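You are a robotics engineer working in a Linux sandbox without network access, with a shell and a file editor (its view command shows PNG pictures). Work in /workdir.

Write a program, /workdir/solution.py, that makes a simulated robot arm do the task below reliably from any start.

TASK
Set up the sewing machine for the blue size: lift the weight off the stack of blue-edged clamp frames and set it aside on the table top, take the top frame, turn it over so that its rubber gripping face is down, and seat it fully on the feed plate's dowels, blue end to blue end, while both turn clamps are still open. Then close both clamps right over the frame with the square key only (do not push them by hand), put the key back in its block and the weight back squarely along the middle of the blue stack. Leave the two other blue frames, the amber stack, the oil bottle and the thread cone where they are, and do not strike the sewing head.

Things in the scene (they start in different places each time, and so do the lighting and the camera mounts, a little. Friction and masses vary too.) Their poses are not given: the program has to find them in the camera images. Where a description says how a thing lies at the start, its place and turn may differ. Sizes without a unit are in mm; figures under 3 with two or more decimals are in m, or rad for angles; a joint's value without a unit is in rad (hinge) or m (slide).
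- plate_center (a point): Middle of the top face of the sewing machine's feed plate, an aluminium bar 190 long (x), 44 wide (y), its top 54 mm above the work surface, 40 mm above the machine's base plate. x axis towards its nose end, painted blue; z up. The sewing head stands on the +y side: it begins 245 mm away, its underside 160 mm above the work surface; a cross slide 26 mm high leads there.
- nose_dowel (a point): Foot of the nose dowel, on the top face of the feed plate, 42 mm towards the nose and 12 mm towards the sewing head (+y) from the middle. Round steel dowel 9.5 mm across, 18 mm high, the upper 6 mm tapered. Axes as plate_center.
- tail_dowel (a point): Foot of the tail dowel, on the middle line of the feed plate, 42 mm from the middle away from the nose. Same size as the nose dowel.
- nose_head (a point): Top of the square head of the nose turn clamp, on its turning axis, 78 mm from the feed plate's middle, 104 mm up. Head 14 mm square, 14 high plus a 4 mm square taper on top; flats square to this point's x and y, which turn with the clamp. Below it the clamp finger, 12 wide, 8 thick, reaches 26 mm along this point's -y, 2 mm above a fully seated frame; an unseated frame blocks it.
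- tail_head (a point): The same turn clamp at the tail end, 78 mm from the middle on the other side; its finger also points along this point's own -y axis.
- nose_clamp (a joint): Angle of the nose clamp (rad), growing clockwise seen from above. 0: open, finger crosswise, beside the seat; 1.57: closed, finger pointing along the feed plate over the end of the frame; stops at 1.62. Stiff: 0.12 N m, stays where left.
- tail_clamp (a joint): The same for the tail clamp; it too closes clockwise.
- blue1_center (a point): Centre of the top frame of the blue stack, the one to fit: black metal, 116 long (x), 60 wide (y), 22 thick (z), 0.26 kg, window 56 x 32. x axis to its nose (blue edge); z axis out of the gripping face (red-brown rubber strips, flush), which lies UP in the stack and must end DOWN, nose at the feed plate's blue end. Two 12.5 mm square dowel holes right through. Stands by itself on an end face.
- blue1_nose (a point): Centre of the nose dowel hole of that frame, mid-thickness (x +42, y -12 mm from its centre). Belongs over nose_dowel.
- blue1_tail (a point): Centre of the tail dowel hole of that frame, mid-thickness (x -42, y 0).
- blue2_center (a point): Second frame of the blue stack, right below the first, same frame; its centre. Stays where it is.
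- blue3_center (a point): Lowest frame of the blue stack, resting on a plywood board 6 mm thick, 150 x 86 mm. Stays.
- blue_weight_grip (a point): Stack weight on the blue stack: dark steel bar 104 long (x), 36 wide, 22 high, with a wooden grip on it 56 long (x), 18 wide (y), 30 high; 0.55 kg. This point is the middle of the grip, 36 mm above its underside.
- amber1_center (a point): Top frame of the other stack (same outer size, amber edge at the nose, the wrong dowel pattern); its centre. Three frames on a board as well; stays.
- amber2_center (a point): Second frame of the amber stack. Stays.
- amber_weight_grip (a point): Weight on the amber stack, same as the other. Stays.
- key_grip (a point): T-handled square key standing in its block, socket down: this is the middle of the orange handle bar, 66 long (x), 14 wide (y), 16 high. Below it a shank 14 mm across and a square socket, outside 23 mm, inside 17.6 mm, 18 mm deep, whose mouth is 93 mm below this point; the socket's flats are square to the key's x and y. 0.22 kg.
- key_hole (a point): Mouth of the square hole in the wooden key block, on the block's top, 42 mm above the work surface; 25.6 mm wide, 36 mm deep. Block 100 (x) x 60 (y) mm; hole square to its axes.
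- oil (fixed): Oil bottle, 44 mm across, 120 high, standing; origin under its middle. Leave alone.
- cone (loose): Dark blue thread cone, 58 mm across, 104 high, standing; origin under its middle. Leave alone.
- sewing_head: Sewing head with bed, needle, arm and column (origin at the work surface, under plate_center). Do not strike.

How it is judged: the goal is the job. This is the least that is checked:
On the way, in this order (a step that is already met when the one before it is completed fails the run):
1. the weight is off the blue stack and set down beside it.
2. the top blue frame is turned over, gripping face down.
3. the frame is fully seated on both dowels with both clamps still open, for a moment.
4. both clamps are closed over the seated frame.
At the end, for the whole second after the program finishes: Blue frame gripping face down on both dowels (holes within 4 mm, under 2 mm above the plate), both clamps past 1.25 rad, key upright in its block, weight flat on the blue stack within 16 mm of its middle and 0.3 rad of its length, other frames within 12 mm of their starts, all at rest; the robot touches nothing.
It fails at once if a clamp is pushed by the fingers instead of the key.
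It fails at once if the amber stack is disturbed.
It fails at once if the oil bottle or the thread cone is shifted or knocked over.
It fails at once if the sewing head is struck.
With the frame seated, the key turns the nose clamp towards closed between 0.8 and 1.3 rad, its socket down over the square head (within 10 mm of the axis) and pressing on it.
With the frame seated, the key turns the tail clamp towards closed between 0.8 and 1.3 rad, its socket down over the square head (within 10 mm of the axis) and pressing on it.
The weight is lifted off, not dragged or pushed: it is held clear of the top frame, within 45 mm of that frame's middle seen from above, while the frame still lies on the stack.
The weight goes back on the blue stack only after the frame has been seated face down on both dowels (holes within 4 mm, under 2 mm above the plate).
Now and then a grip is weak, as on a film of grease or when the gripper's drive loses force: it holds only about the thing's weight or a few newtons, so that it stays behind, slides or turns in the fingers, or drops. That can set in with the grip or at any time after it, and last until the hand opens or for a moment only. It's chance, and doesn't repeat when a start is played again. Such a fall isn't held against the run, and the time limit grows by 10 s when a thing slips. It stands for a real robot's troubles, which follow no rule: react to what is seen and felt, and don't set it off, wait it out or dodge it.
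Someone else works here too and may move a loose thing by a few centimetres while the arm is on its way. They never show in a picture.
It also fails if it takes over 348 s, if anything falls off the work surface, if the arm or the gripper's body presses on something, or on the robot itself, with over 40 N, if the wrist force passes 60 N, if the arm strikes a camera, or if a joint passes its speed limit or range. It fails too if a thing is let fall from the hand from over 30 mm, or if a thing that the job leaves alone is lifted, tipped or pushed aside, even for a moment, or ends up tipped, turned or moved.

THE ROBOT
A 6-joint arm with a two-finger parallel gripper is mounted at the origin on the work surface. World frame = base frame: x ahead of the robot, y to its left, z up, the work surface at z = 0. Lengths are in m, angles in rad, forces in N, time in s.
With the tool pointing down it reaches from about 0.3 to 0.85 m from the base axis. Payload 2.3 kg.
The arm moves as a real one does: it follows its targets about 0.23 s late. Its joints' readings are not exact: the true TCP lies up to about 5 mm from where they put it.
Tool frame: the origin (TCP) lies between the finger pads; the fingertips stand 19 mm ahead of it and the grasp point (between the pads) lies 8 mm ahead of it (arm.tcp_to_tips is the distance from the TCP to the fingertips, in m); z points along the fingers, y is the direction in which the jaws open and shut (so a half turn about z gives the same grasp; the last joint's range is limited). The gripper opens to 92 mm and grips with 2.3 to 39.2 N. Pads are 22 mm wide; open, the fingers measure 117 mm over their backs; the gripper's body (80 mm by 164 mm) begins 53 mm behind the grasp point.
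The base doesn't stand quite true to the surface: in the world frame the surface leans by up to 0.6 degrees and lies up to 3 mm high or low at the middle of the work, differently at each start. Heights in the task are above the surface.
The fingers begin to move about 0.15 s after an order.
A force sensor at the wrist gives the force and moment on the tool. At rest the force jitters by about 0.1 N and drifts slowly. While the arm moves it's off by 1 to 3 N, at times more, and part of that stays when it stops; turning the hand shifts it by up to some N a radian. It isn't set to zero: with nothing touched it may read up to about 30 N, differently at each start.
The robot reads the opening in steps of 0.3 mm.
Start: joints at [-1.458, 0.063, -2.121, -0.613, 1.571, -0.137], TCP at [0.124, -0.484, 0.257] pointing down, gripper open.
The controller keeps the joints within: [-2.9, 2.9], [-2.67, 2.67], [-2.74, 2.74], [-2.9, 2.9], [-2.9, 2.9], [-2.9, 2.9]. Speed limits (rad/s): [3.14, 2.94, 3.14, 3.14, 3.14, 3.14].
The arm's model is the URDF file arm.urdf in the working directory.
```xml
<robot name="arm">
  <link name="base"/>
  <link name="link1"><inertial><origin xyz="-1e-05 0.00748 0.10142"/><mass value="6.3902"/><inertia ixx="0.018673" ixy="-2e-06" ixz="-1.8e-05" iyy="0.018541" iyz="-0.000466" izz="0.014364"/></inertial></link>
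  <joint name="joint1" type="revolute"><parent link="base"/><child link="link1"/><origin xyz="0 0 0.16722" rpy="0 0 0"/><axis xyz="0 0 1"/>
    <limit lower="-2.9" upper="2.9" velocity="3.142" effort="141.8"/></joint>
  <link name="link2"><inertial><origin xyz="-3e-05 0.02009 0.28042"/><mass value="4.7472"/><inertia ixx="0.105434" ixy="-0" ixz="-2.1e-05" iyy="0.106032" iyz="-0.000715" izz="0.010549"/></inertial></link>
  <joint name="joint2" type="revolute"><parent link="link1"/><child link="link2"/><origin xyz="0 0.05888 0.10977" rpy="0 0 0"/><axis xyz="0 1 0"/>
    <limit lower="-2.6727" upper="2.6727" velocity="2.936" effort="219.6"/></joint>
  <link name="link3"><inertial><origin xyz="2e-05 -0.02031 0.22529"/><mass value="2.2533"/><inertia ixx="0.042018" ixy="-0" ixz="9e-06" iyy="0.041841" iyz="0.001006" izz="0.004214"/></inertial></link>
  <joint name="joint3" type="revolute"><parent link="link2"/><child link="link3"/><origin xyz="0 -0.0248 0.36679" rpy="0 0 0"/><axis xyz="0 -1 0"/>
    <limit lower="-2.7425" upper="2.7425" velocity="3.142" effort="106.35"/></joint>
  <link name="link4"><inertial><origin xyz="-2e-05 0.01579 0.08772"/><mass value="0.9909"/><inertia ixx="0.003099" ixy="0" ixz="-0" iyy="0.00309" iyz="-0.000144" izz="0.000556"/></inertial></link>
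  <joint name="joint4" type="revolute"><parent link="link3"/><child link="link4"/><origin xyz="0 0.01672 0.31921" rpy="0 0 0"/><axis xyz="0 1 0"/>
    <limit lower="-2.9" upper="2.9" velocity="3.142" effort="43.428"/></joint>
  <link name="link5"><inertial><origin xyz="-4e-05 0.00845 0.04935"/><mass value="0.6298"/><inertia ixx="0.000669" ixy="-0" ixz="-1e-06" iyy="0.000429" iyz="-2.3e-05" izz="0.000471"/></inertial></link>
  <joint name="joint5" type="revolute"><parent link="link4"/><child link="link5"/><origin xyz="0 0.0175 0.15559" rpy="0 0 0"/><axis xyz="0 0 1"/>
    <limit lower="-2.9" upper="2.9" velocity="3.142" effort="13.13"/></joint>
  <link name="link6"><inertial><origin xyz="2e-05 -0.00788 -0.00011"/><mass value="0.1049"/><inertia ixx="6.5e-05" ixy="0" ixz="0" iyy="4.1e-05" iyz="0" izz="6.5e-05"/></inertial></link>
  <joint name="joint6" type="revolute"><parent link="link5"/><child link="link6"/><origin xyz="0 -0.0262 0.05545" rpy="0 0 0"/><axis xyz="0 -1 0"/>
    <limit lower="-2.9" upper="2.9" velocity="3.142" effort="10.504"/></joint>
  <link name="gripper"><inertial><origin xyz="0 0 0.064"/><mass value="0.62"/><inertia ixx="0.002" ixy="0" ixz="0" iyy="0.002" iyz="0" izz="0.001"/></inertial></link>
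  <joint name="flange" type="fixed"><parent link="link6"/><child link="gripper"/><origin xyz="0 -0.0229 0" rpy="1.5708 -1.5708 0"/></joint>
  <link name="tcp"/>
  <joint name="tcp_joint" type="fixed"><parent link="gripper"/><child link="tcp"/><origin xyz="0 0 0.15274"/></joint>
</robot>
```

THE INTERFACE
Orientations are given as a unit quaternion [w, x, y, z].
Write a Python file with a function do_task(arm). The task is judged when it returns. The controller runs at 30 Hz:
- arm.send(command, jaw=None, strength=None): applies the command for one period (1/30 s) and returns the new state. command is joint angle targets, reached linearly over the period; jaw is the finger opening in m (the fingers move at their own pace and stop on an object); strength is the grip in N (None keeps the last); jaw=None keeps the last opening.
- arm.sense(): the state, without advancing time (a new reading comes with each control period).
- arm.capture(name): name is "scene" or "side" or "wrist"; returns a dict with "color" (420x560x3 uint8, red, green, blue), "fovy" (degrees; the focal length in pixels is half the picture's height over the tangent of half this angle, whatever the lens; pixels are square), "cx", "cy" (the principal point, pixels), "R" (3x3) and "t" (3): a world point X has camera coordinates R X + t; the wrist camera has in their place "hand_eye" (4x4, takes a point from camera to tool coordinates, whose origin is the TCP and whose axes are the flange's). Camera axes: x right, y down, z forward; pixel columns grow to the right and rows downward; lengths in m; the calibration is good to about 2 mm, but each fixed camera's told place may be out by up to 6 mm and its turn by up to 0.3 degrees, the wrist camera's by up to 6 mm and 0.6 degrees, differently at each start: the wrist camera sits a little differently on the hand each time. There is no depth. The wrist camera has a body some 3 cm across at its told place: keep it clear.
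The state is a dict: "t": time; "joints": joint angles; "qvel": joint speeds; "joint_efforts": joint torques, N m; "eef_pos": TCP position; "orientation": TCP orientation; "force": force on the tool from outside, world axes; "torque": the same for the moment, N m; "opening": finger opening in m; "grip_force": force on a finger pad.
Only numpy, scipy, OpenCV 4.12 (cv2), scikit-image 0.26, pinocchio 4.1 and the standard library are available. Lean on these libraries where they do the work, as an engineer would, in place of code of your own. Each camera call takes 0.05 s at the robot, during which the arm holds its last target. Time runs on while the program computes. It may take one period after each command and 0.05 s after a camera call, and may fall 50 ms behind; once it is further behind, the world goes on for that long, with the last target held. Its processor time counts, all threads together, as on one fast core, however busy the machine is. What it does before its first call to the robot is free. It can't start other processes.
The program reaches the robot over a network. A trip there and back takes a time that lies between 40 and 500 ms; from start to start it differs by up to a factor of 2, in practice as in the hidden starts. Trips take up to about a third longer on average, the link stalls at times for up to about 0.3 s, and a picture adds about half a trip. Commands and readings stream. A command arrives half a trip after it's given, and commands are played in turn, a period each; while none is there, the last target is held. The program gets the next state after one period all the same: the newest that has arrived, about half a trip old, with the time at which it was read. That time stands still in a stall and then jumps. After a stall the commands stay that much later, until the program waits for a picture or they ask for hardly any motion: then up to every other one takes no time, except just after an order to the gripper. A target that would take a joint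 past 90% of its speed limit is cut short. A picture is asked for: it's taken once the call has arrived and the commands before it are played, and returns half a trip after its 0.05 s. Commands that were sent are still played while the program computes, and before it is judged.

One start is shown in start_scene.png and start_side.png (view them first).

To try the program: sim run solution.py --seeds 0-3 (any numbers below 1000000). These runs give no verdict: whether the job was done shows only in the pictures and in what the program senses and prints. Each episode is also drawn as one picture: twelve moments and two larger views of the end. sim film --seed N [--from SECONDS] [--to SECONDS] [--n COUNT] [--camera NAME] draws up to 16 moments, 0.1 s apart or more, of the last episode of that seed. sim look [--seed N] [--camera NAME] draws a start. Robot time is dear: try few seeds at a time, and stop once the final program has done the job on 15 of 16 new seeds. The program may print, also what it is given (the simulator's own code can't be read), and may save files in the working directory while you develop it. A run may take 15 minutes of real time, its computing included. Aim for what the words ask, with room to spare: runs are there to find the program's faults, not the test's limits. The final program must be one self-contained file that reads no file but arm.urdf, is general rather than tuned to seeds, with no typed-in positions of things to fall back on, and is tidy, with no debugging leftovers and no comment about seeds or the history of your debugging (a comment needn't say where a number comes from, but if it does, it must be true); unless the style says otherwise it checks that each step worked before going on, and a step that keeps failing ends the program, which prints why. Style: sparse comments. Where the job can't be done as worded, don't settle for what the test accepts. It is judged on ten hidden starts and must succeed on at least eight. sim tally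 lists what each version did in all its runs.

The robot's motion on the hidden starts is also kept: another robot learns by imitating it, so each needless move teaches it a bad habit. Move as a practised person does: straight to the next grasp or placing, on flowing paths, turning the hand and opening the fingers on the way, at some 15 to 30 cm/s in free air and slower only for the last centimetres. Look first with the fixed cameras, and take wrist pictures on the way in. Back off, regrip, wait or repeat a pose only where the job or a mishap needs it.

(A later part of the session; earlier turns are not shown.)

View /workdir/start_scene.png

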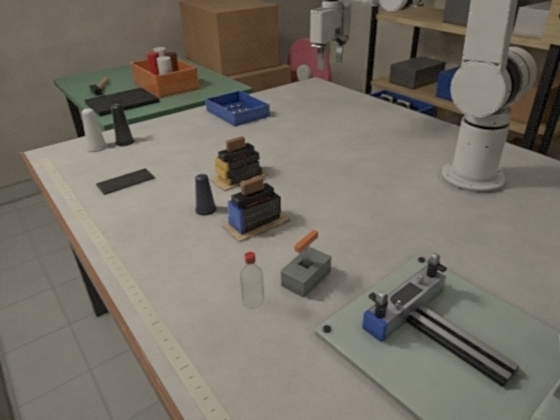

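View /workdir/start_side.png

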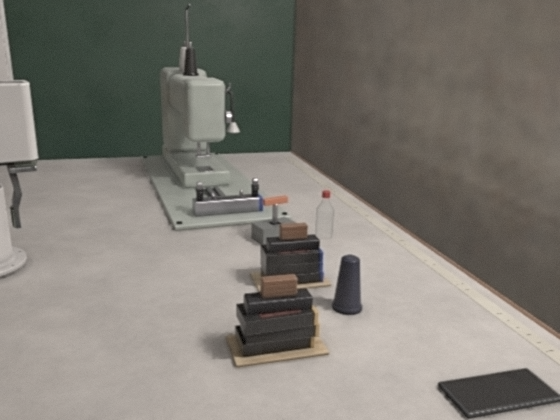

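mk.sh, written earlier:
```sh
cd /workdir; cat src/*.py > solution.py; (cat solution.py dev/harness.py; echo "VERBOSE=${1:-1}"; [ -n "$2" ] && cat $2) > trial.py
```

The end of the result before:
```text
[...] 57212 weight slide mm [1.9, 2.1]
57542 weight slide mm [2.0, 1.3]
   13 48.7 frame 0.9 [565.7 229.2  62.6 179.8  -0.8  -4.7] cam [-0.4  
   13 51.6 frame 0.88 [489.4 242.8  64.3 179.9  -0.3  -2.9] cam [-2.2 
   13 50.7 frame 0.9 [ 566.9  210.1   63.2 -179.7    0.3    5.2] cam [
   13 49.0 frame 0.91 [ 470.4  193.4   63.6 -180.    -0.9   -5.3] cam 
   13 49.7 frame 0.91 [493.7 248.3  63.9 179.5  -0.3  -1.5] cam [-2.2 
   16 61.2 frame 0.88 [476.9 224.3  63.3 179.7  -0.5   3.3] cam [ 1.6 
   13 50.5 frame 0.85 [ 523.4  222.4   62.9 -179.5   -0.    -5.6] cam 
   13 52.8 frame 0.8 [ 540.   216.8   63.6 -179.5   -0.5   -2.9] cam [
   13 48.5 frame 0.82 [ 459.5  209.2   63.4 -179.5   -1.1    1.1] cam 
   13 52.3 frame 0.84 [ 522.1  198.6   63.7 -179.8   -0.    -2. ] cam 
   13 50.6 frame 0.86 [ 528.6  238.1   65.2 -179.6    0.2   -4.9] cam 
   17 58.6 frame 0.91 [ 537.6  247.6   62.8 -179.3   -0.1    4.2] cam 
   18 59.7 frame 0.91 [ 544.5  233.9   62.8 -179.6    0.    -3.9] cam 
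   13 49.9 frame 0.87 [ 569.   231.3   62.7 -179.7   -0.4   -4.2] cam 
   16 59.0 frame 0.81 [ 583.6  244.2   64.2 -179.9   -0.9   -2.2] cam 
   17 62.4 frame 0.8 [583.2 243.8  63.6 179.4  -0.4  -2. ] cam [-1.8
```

```bash
cd /workdir && PYTHONPATH=dev python - <<'E'
from ed import *
edit('src/f_job.py',("""        seen = self.track(view, self.frame, planar(3 * MM, 0.04, 4 * MM, 0.04))
        if not self.seated() or not seen and clamp is self.clamps[0]:
            raise self.lose(self.frame, self.seat(), "is not on its seat")
""","""        if clamp is self.clamps[0]:  # the key hides the frame at the second clamp, and by then the first holds it
            if not (self.track(view, self.frame, planar(3 * MM, 0.04, 4 * MM, 0.04)) and self.seated()):
                raise self.lose(self.frame, self.seat(), "is not on its seat")
"""),("return self.near(self.frame, self.seat(), 4 * MM, 0.07)","return self.near(self.frame, raised(self.seat(), -1 * MM), 5 * MM, 0.07)"))
E
sh dev/mk.sh 0; awk 'length>120' solution.py
cat > dev/t32.py <<'E'
from rd import *
for f in sorted(glob.glob('runs/[0-9]*.pkl')):
    R=load(f[5:-4]);last=None;o=[]
    for r in R:
        if r[0]=='fit':
            if r[2]=='frame' and last=='tail clamp':
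                w=world(r[4]);v=offset(w.pose(w.D['feed plate'])@rigid(.010*EZ,np.pi*EX),w.pose(w.D['frame']));o.append((round(r[3],2),round(norm(v[:3])*1000,1),round(norm(v[3:]),3)))
            last=r[2]
    print(f[5:-4],np.array(o).tolist())
E
python dev/t32.py
```

```text
52054 [[0.82, 1.9, 0.024]]
52490 [[0.89, 2.2, 0.023]]
53385 [[0.81, 2.5, 0.009]]
53972 [[0.83, 1.6, 0.03]]
54249 [[0.83, 2.3, 0.008]]
54293 [[0.89, 2.2, 0.033]]
54813 [[0.88, 1.8, 0.035]]
56036 [[0.93, 1.7, 0.013]]
56120 [[0.9, 2.1, 0.012]]
56207 [[0.89, 1.8, 0.012]]
56341 [[0.86, 2.3, 0.038]]
56443 [[0.89, 2.4, 0.023]]
56647 [[0.83, 2.0, 0.036]]
56849 [[0.91, 1.9, 0.018]]
57212 [[0.91, 2.3, 0.033]]
57542 [[0.87, 2.7, 0.008]]
```

```bash
cd /workdir && sed -i 's/-1 \* MM), 5 \* MM, 0.07)/-1 * MM), 5 * MM, 0.08)/' src/f_job.py && sh dev/mk.sh 0 && md5sum solution.py && cat > dev/val.sh <<'E'
cd /workdir; sim run solution.py --seeds $1 2>&1 | tee /tmp/r.txt | grep -v drawn; python dev/chk.py $(grep -oP '^seed \K\d+: ran \([\d.]+' /tmp/r.txt | sed 's/: ran (/:/'); sim tally | tail -1
E
sh dev/val.sh 212-215
```

View /workdir/pics/z.png

```text
b8874893d1410ce3ebaf953a2c97770d  solution.py
seed 212: ran (77.95 s, 1.15 s of it while the program computed)
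  peaks (forces smoothed over 0.04 s; joint_speed as a share of its limit): {'wrist_N': 24.64, 'joint_speed': 0.53}
  printed:
    The machine is set up.
seed 213: ran (80.33 s, 0.86 s of it while the program computed)
  peaks (forces smoothed over 0.04 s; joint_speed as a share of its limit): {'wrist_N': 23.16, 'joint_speed': 0.54}
  printed:
    The machine is set up.
seed 214: ran (77.14 s, 1.05 s of it while the program computed)
  peaks (forces smoothed over 0.04 s; joint_speed as a share of its limit): {'wrist_N': 24.71, 'joint_speed': 0.48}
  printed:
    The machine is set up.
seed 215: ran (74.66 s, 0.92 s of it while the program computed)
  peaks (forces smoothed over 0.04 s; joint_speed as a share of its limit): {'wrist_N': 25.11, 'joint_speed': 0.53}
  printed:
    The machine is set up.
4 run
version 19, solution.py as it stands: 4 runs, on seeds 212-215; peak wrist force 25 N, highest fall 0 mm, largest shift of a thing to be left alone 0 mm
```

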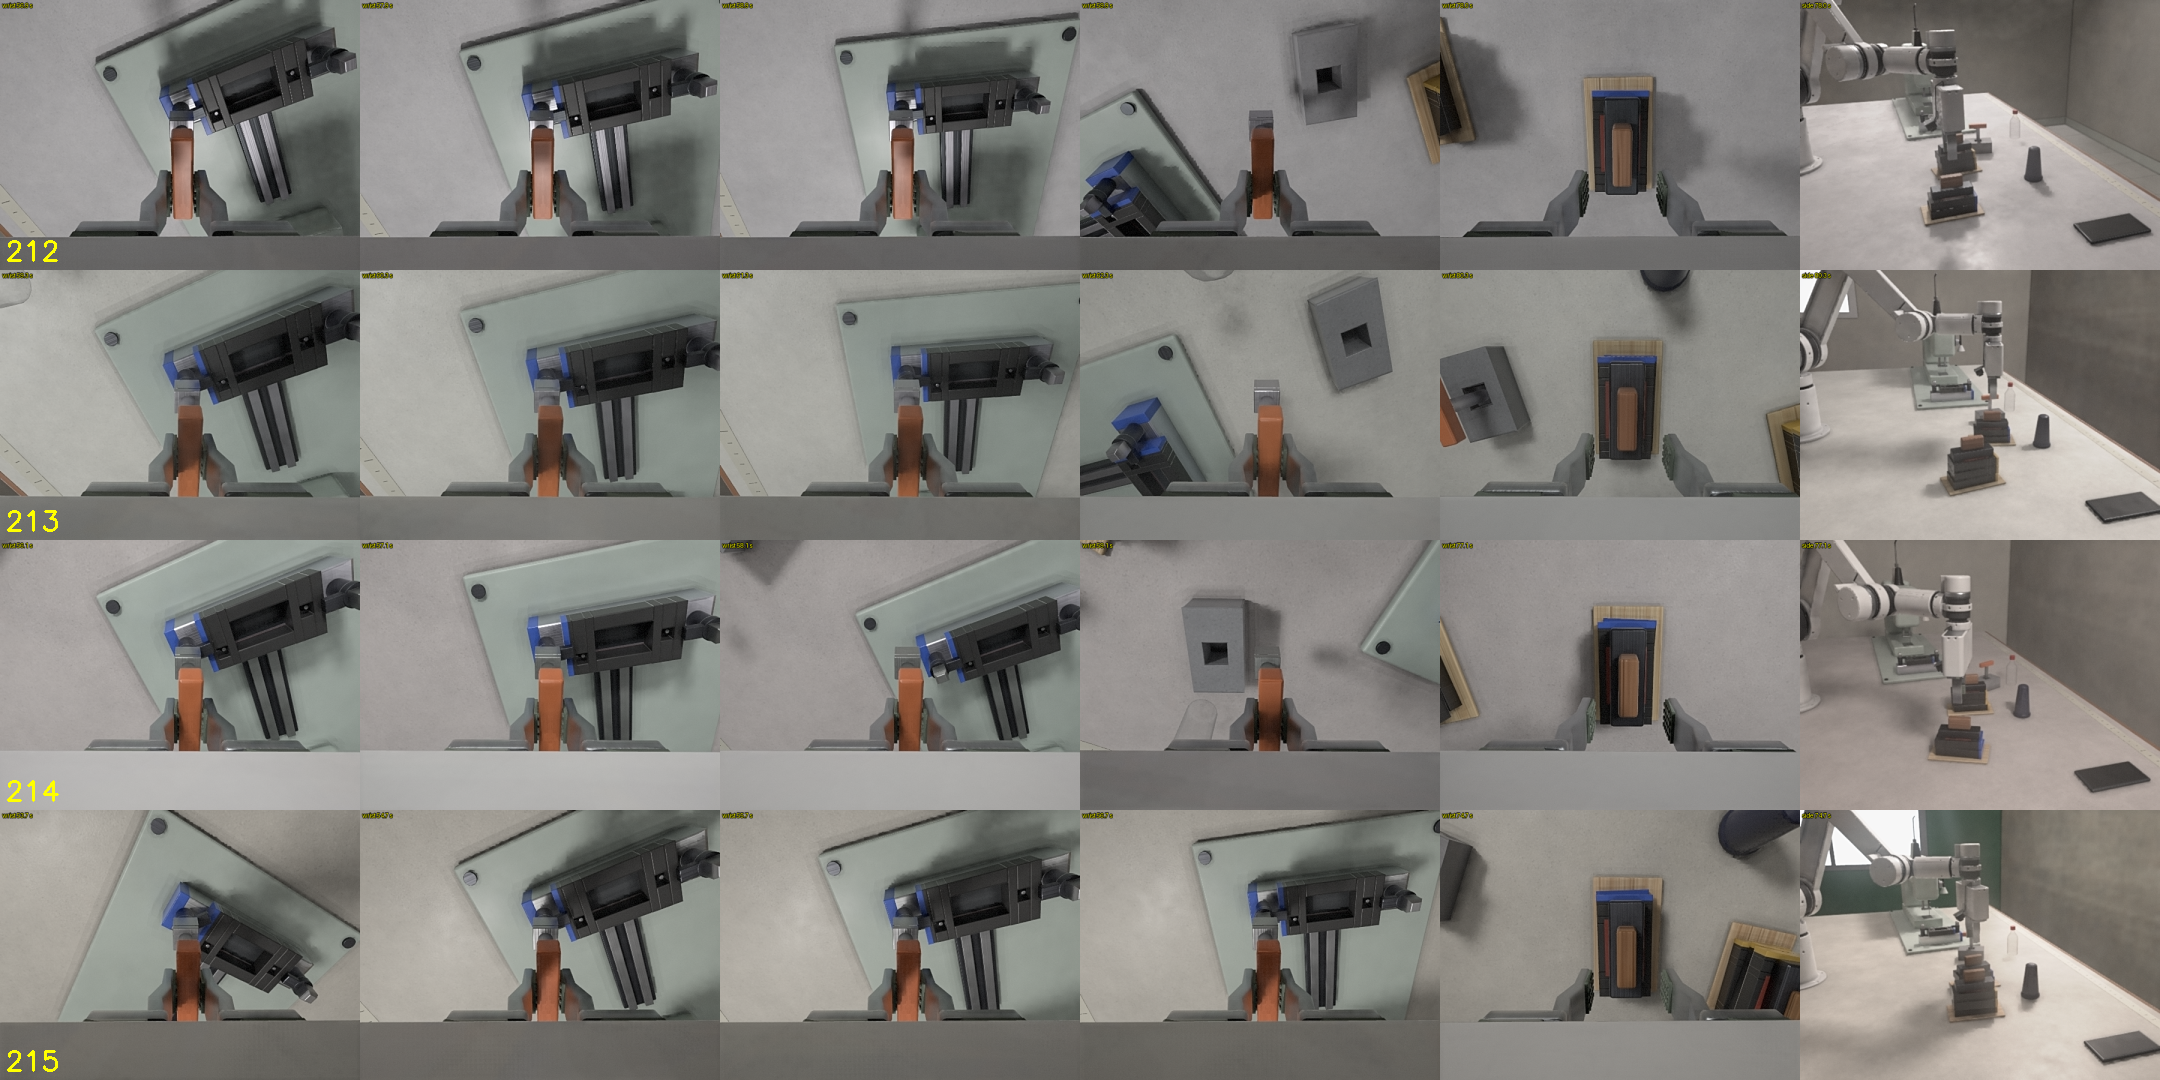

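```bash
cd /workdir && sed -i 's/for x in(w,f\[675:\])/for x in(w[:,300:],f[675:],f[510:675,980:1200])/' dev/chk.py && python dev/chk.py 215:74.7 && cp pics/z.png pics/z215.png && sh dev/val.sh 216-219 && python -c "
import cv2,numpy as np;cv2.imwrite('pics/z.png',np.vstack([cv2.imread('pics/z215.png'),cv2.imread('pics/z.png')]))"
```

View /workdir/pics/z.png

```text
seed 216: ran (78.83 s, 0.98 s of it while the program computed)
  peaks (forces smoothed over 0.04 s; joint_speed as a share of its limit): {'wrist_N': 23.72, 'joint_speed': 0.53}
  printed:
    The machine is set up.
seed 217: ran (81.91 s, 2.01 s of it while the program computed)
  peaks (forces smoothed over 0.04 s; joint_speed as a share of its limit): {'wrist_N': 24.46, 'joint_speed': 0.54}
  printed:
    return weight: the weight slipped out of the fingers
    The machine is set up.
seed 218: ran (81.97 s, 1.08 s of it while the program computed)
  peaks (forces smoothed over 0.04 s; joint_speed as a share of its limit): {'wrist_N': 24.23, 'joint_speed': 0.53}
  printed:
    The machine is set up.
seed 219: ran (74.49 s, 0.91 s of it while the program computed)
  peaks (forces smoothed over 0.04 s; joint_speed as a share of its limit): {'wrist_N': 26.7, 'joint_speed': 0.53}
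  printed:
    The machine is set up.
4 run
version 19, solution.py as it stands: 8 runs, on seeds 212-219; peak wrist force 27 N, highest fall 0 mm, largest shift of a thing to be left alone 0 mm
```

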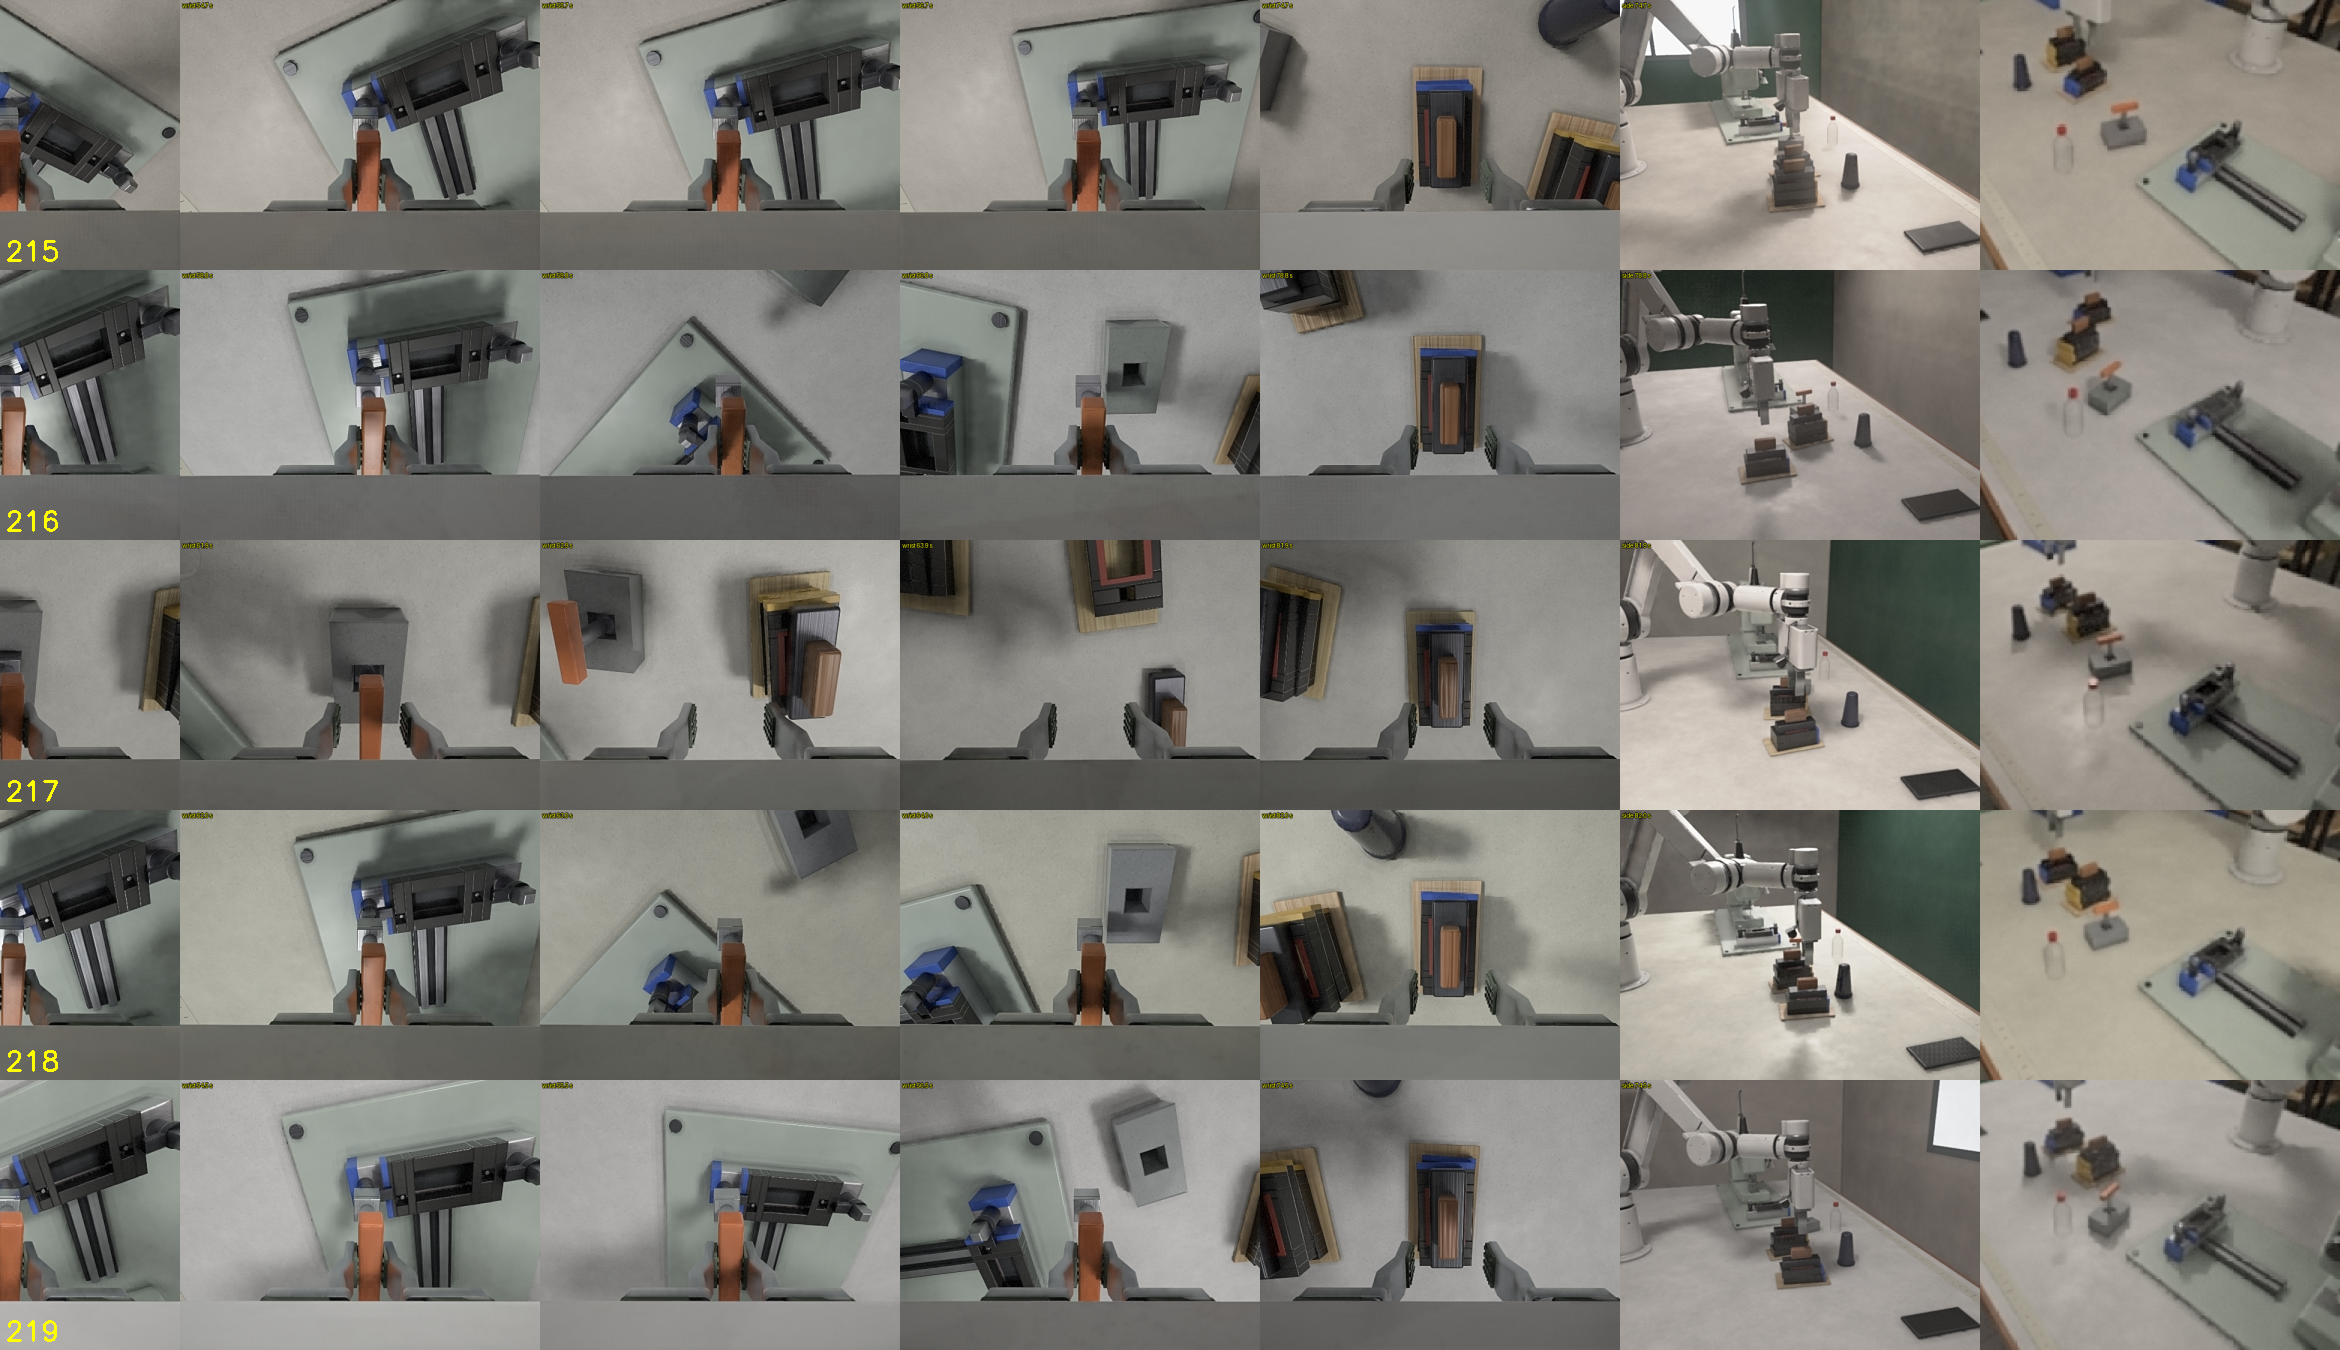

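```bash
cd /workdir && python dev/chk.py 217:74 && cp pics/z.png pics/z215.png && sh dev/val.sh 220-223 && python -c "
import cv2,numpy as np;cv2.imwrite('pics/z.png',np.vstack([cv2.imread('pics/z215.png'),cv2.imread('pics/z.png')]))"
```

View /workdir/pics/z.png

```text
seed 220: ran (77.55 s, 0.89 s of it while the program computed)
  peaks (forces smoothed over 0.04 s; joint_speed as a share of its limit): {'wrist_N': 24.11, 'joint_speed': 0.53}
  printed:
    The machine is set up.
seed 221: ran (82.1 s, 0.76 s of it while the program computed)
  peaks (forces smoothed over 0.04 s; joint_speed as a share of its limit): {'wrist_N': 25.11, 'joint_speed': 0.54}
  printed:
    The machine is set up.
seed 222: ran (80.13 s, 1.0 s of it while the program computed)
  peaks (forces smoothed over 0.04 s; joint_speed as a share of its limit): {'wrist_N': 24.55, 'joint_speed': 0.53}
  printed:
    The machine is set up.
seed 223: ran (91.65 s, 2.02 s of it while the program computed)
  peaks (forces smoothed over 0.04 s; joint_speed as a share of its limit): {'wrist_N': 22.91, 'joint_speed': 0.53}
  printed:
    stand frame: the frame slipped out of the fingers
    The machine is set up.
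4 run
version 19, solution.py as it stands: 12 runs, on seeds 212-223; peak wrist force 27 N, highest fall 0 mm, largest shift of a thing to be left alone 0 mm
```

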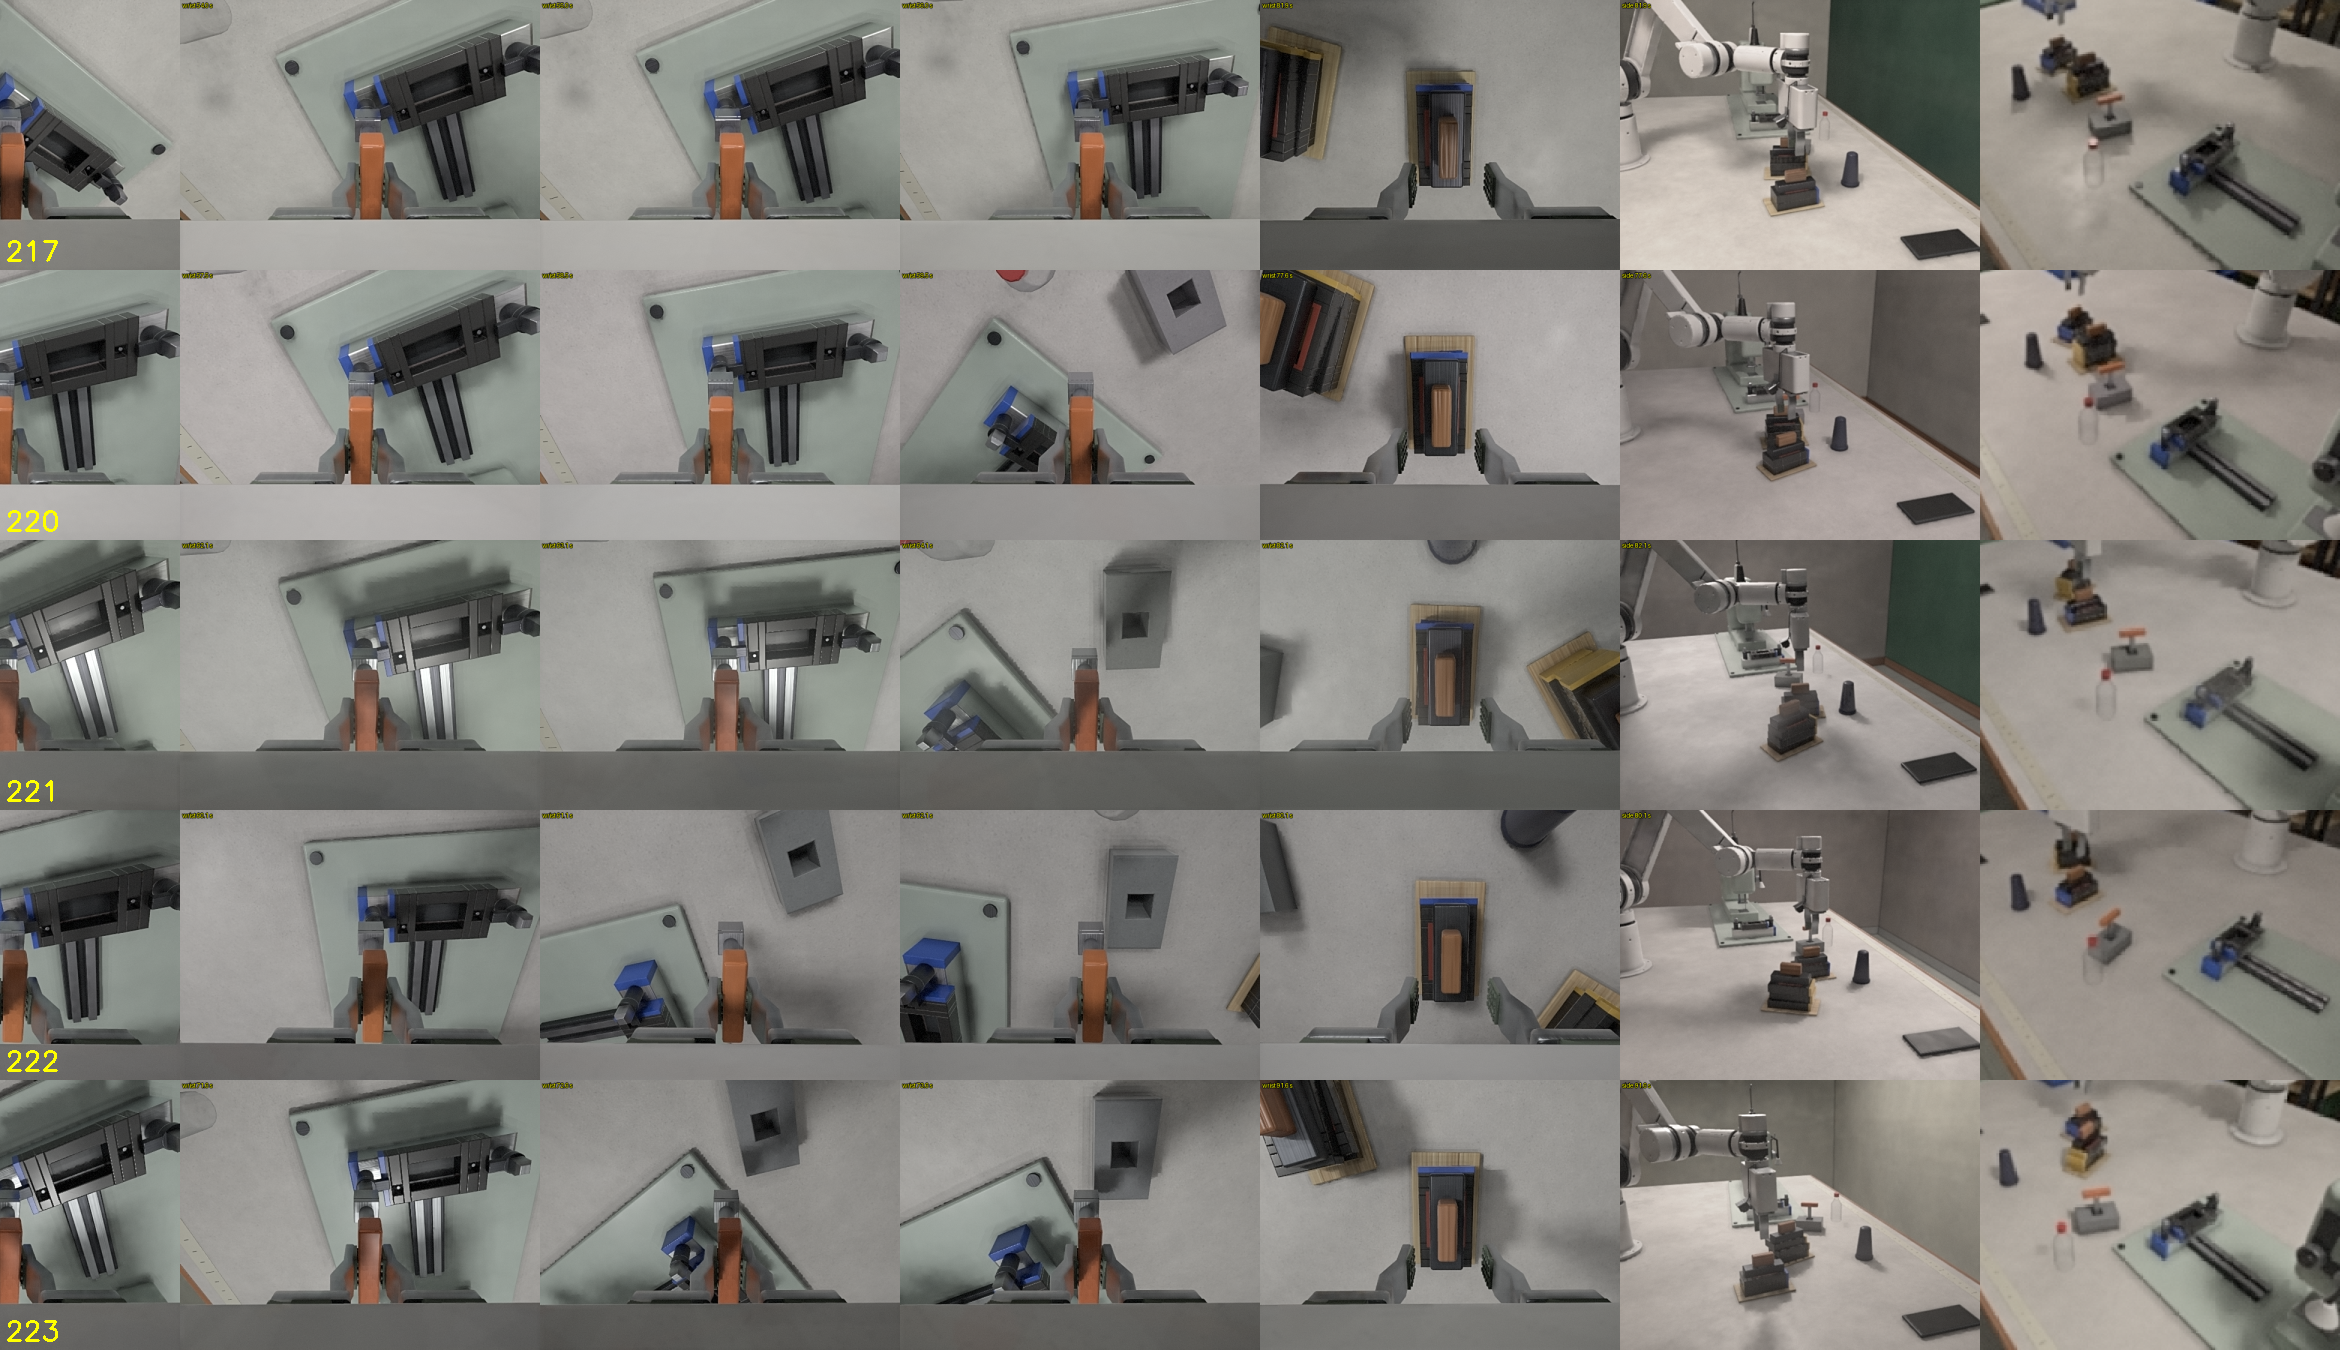

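```bash
cd /workdir && sh dev/val.sh 224-227; md5sum solution.py; grep -nE 'open\(|seed|pickle|/workdir' solution.py
```

View /workdir/pics/z.png

```text
seed 224: ran (75.04 s, 1.02 s of it while the program computed)
  peaks (forces smoothed over 0.04 s; joint_speed as a share of its limit): {'wrist_N': 23.29, 'joint_speed': 0.52}
  printed:
    The machine is set up.
seed 225: ran (78.03 s, 0.96 s of it while the program computed)
  peaks (forces smoothed over 0.04 s; joint_speed as a share of its limit): {'wrist_N': 18.13, 'joint_speed': 0.53}
  printed:
    The machine is set up.
seed 226: ran (80.57 s, 1.21 s of it while the program computed)
  peaks (forces smoothed over 0.04 s; joint_speed as a share of its limit): {'wrist_N': 14.59, 'joint_speed': 0.53}
  printed:
    The machine is set up.
seed 227: ran (74.42 s, 1.01 s of it while the program computed)
  peaks (forces smoothed over 0.04 s; joint_speed as a share of its limit): {'wrist_N': 25.6, 'joint_speed': 0.53}
  printed:
    The machine is set up.
4 run
version 19, solution.py as it stands: 16 runs, on seeds 212-227; peak wrist force 27 N, highest fall 0 mm, largest shift of a thing to be left alone 0 mm
b8874893d1410ce3ebaf953a2c97770d  solution.py
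1020:    def open(self, opening):
1508:            robot.open(opening)
1556:        robot.open(robot.grasp.opening)
```

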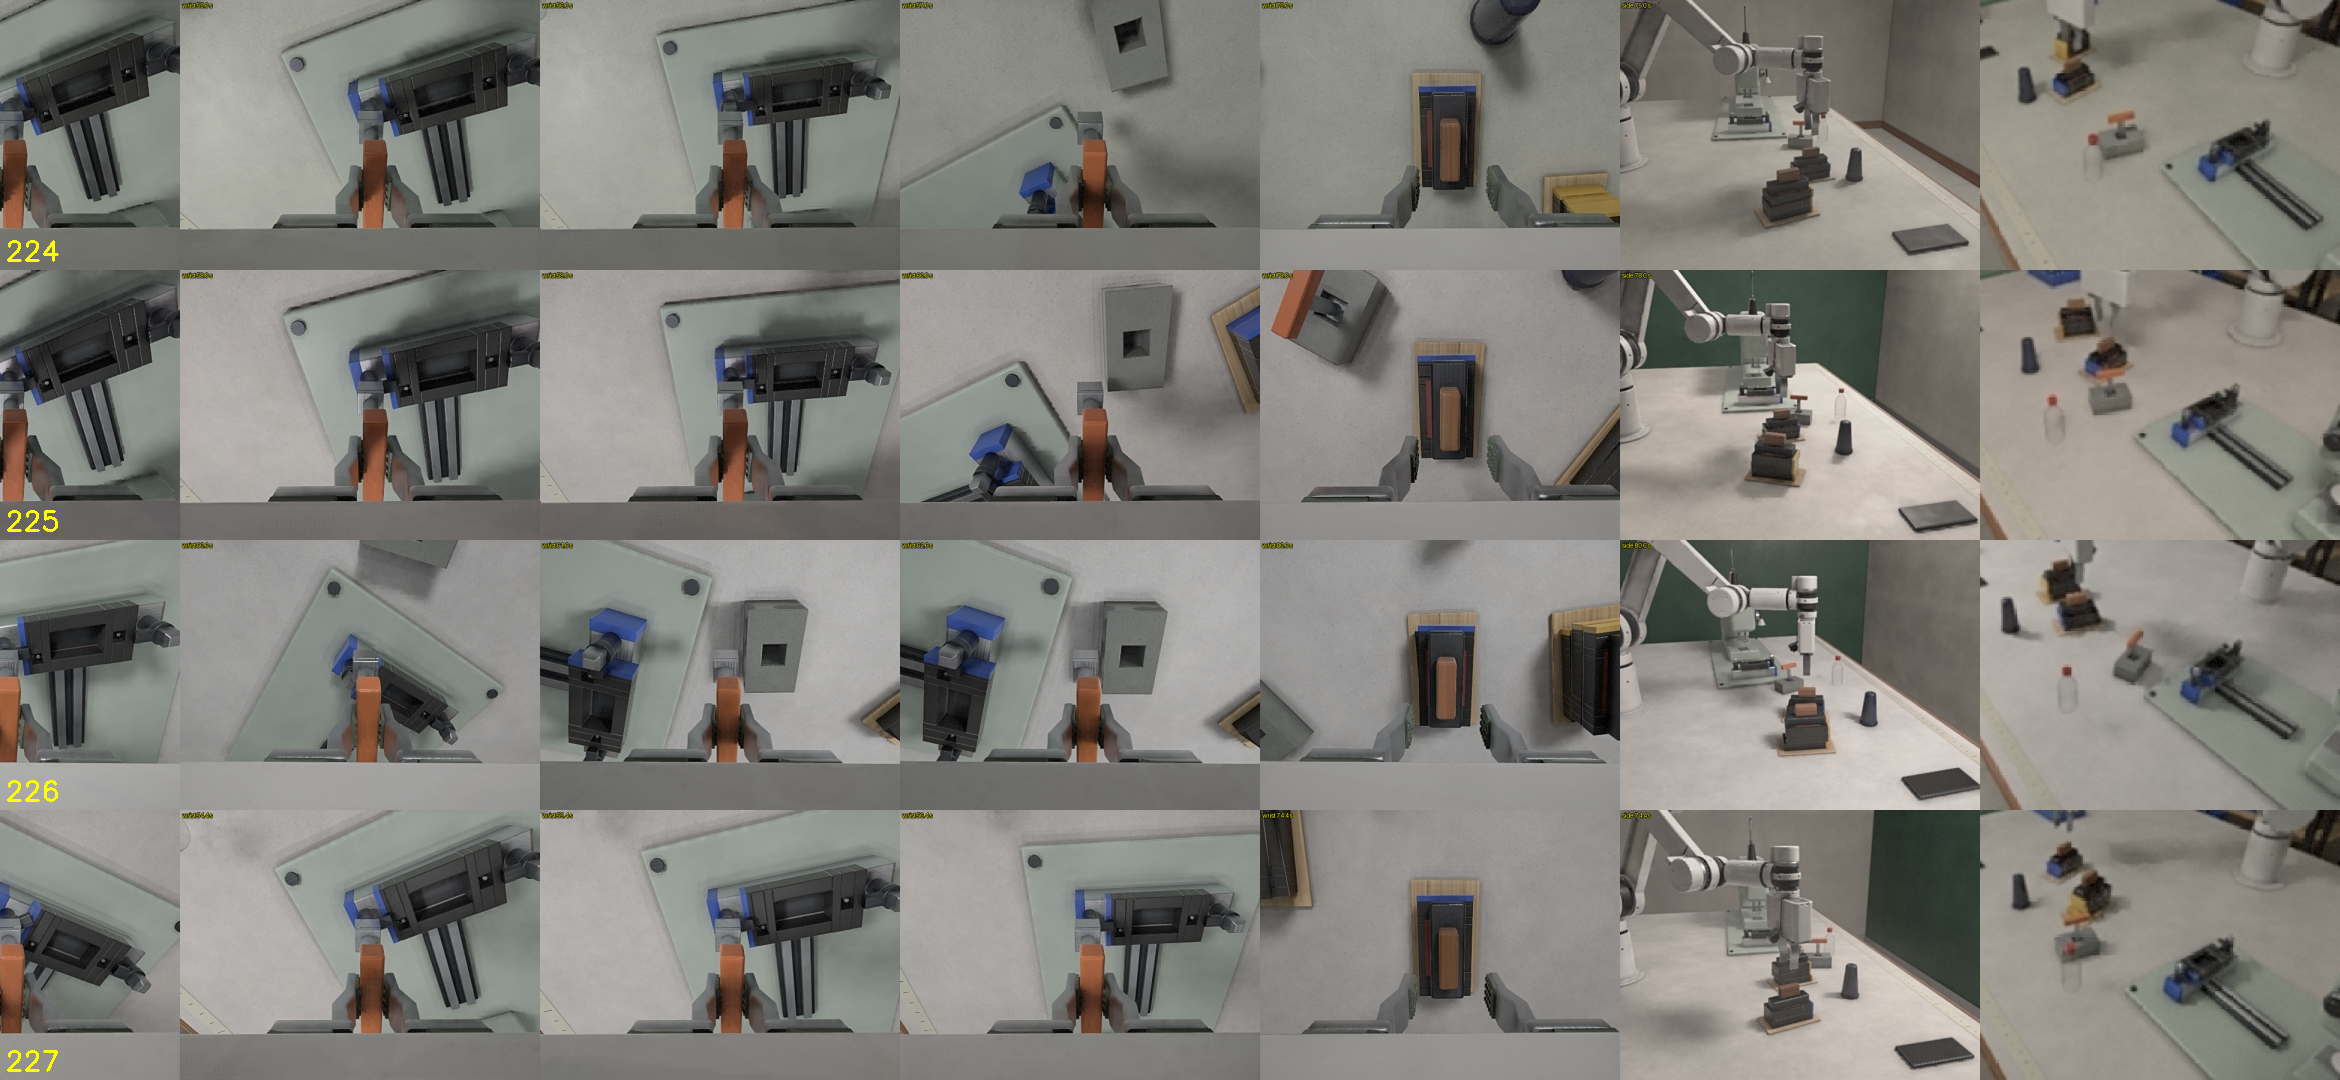

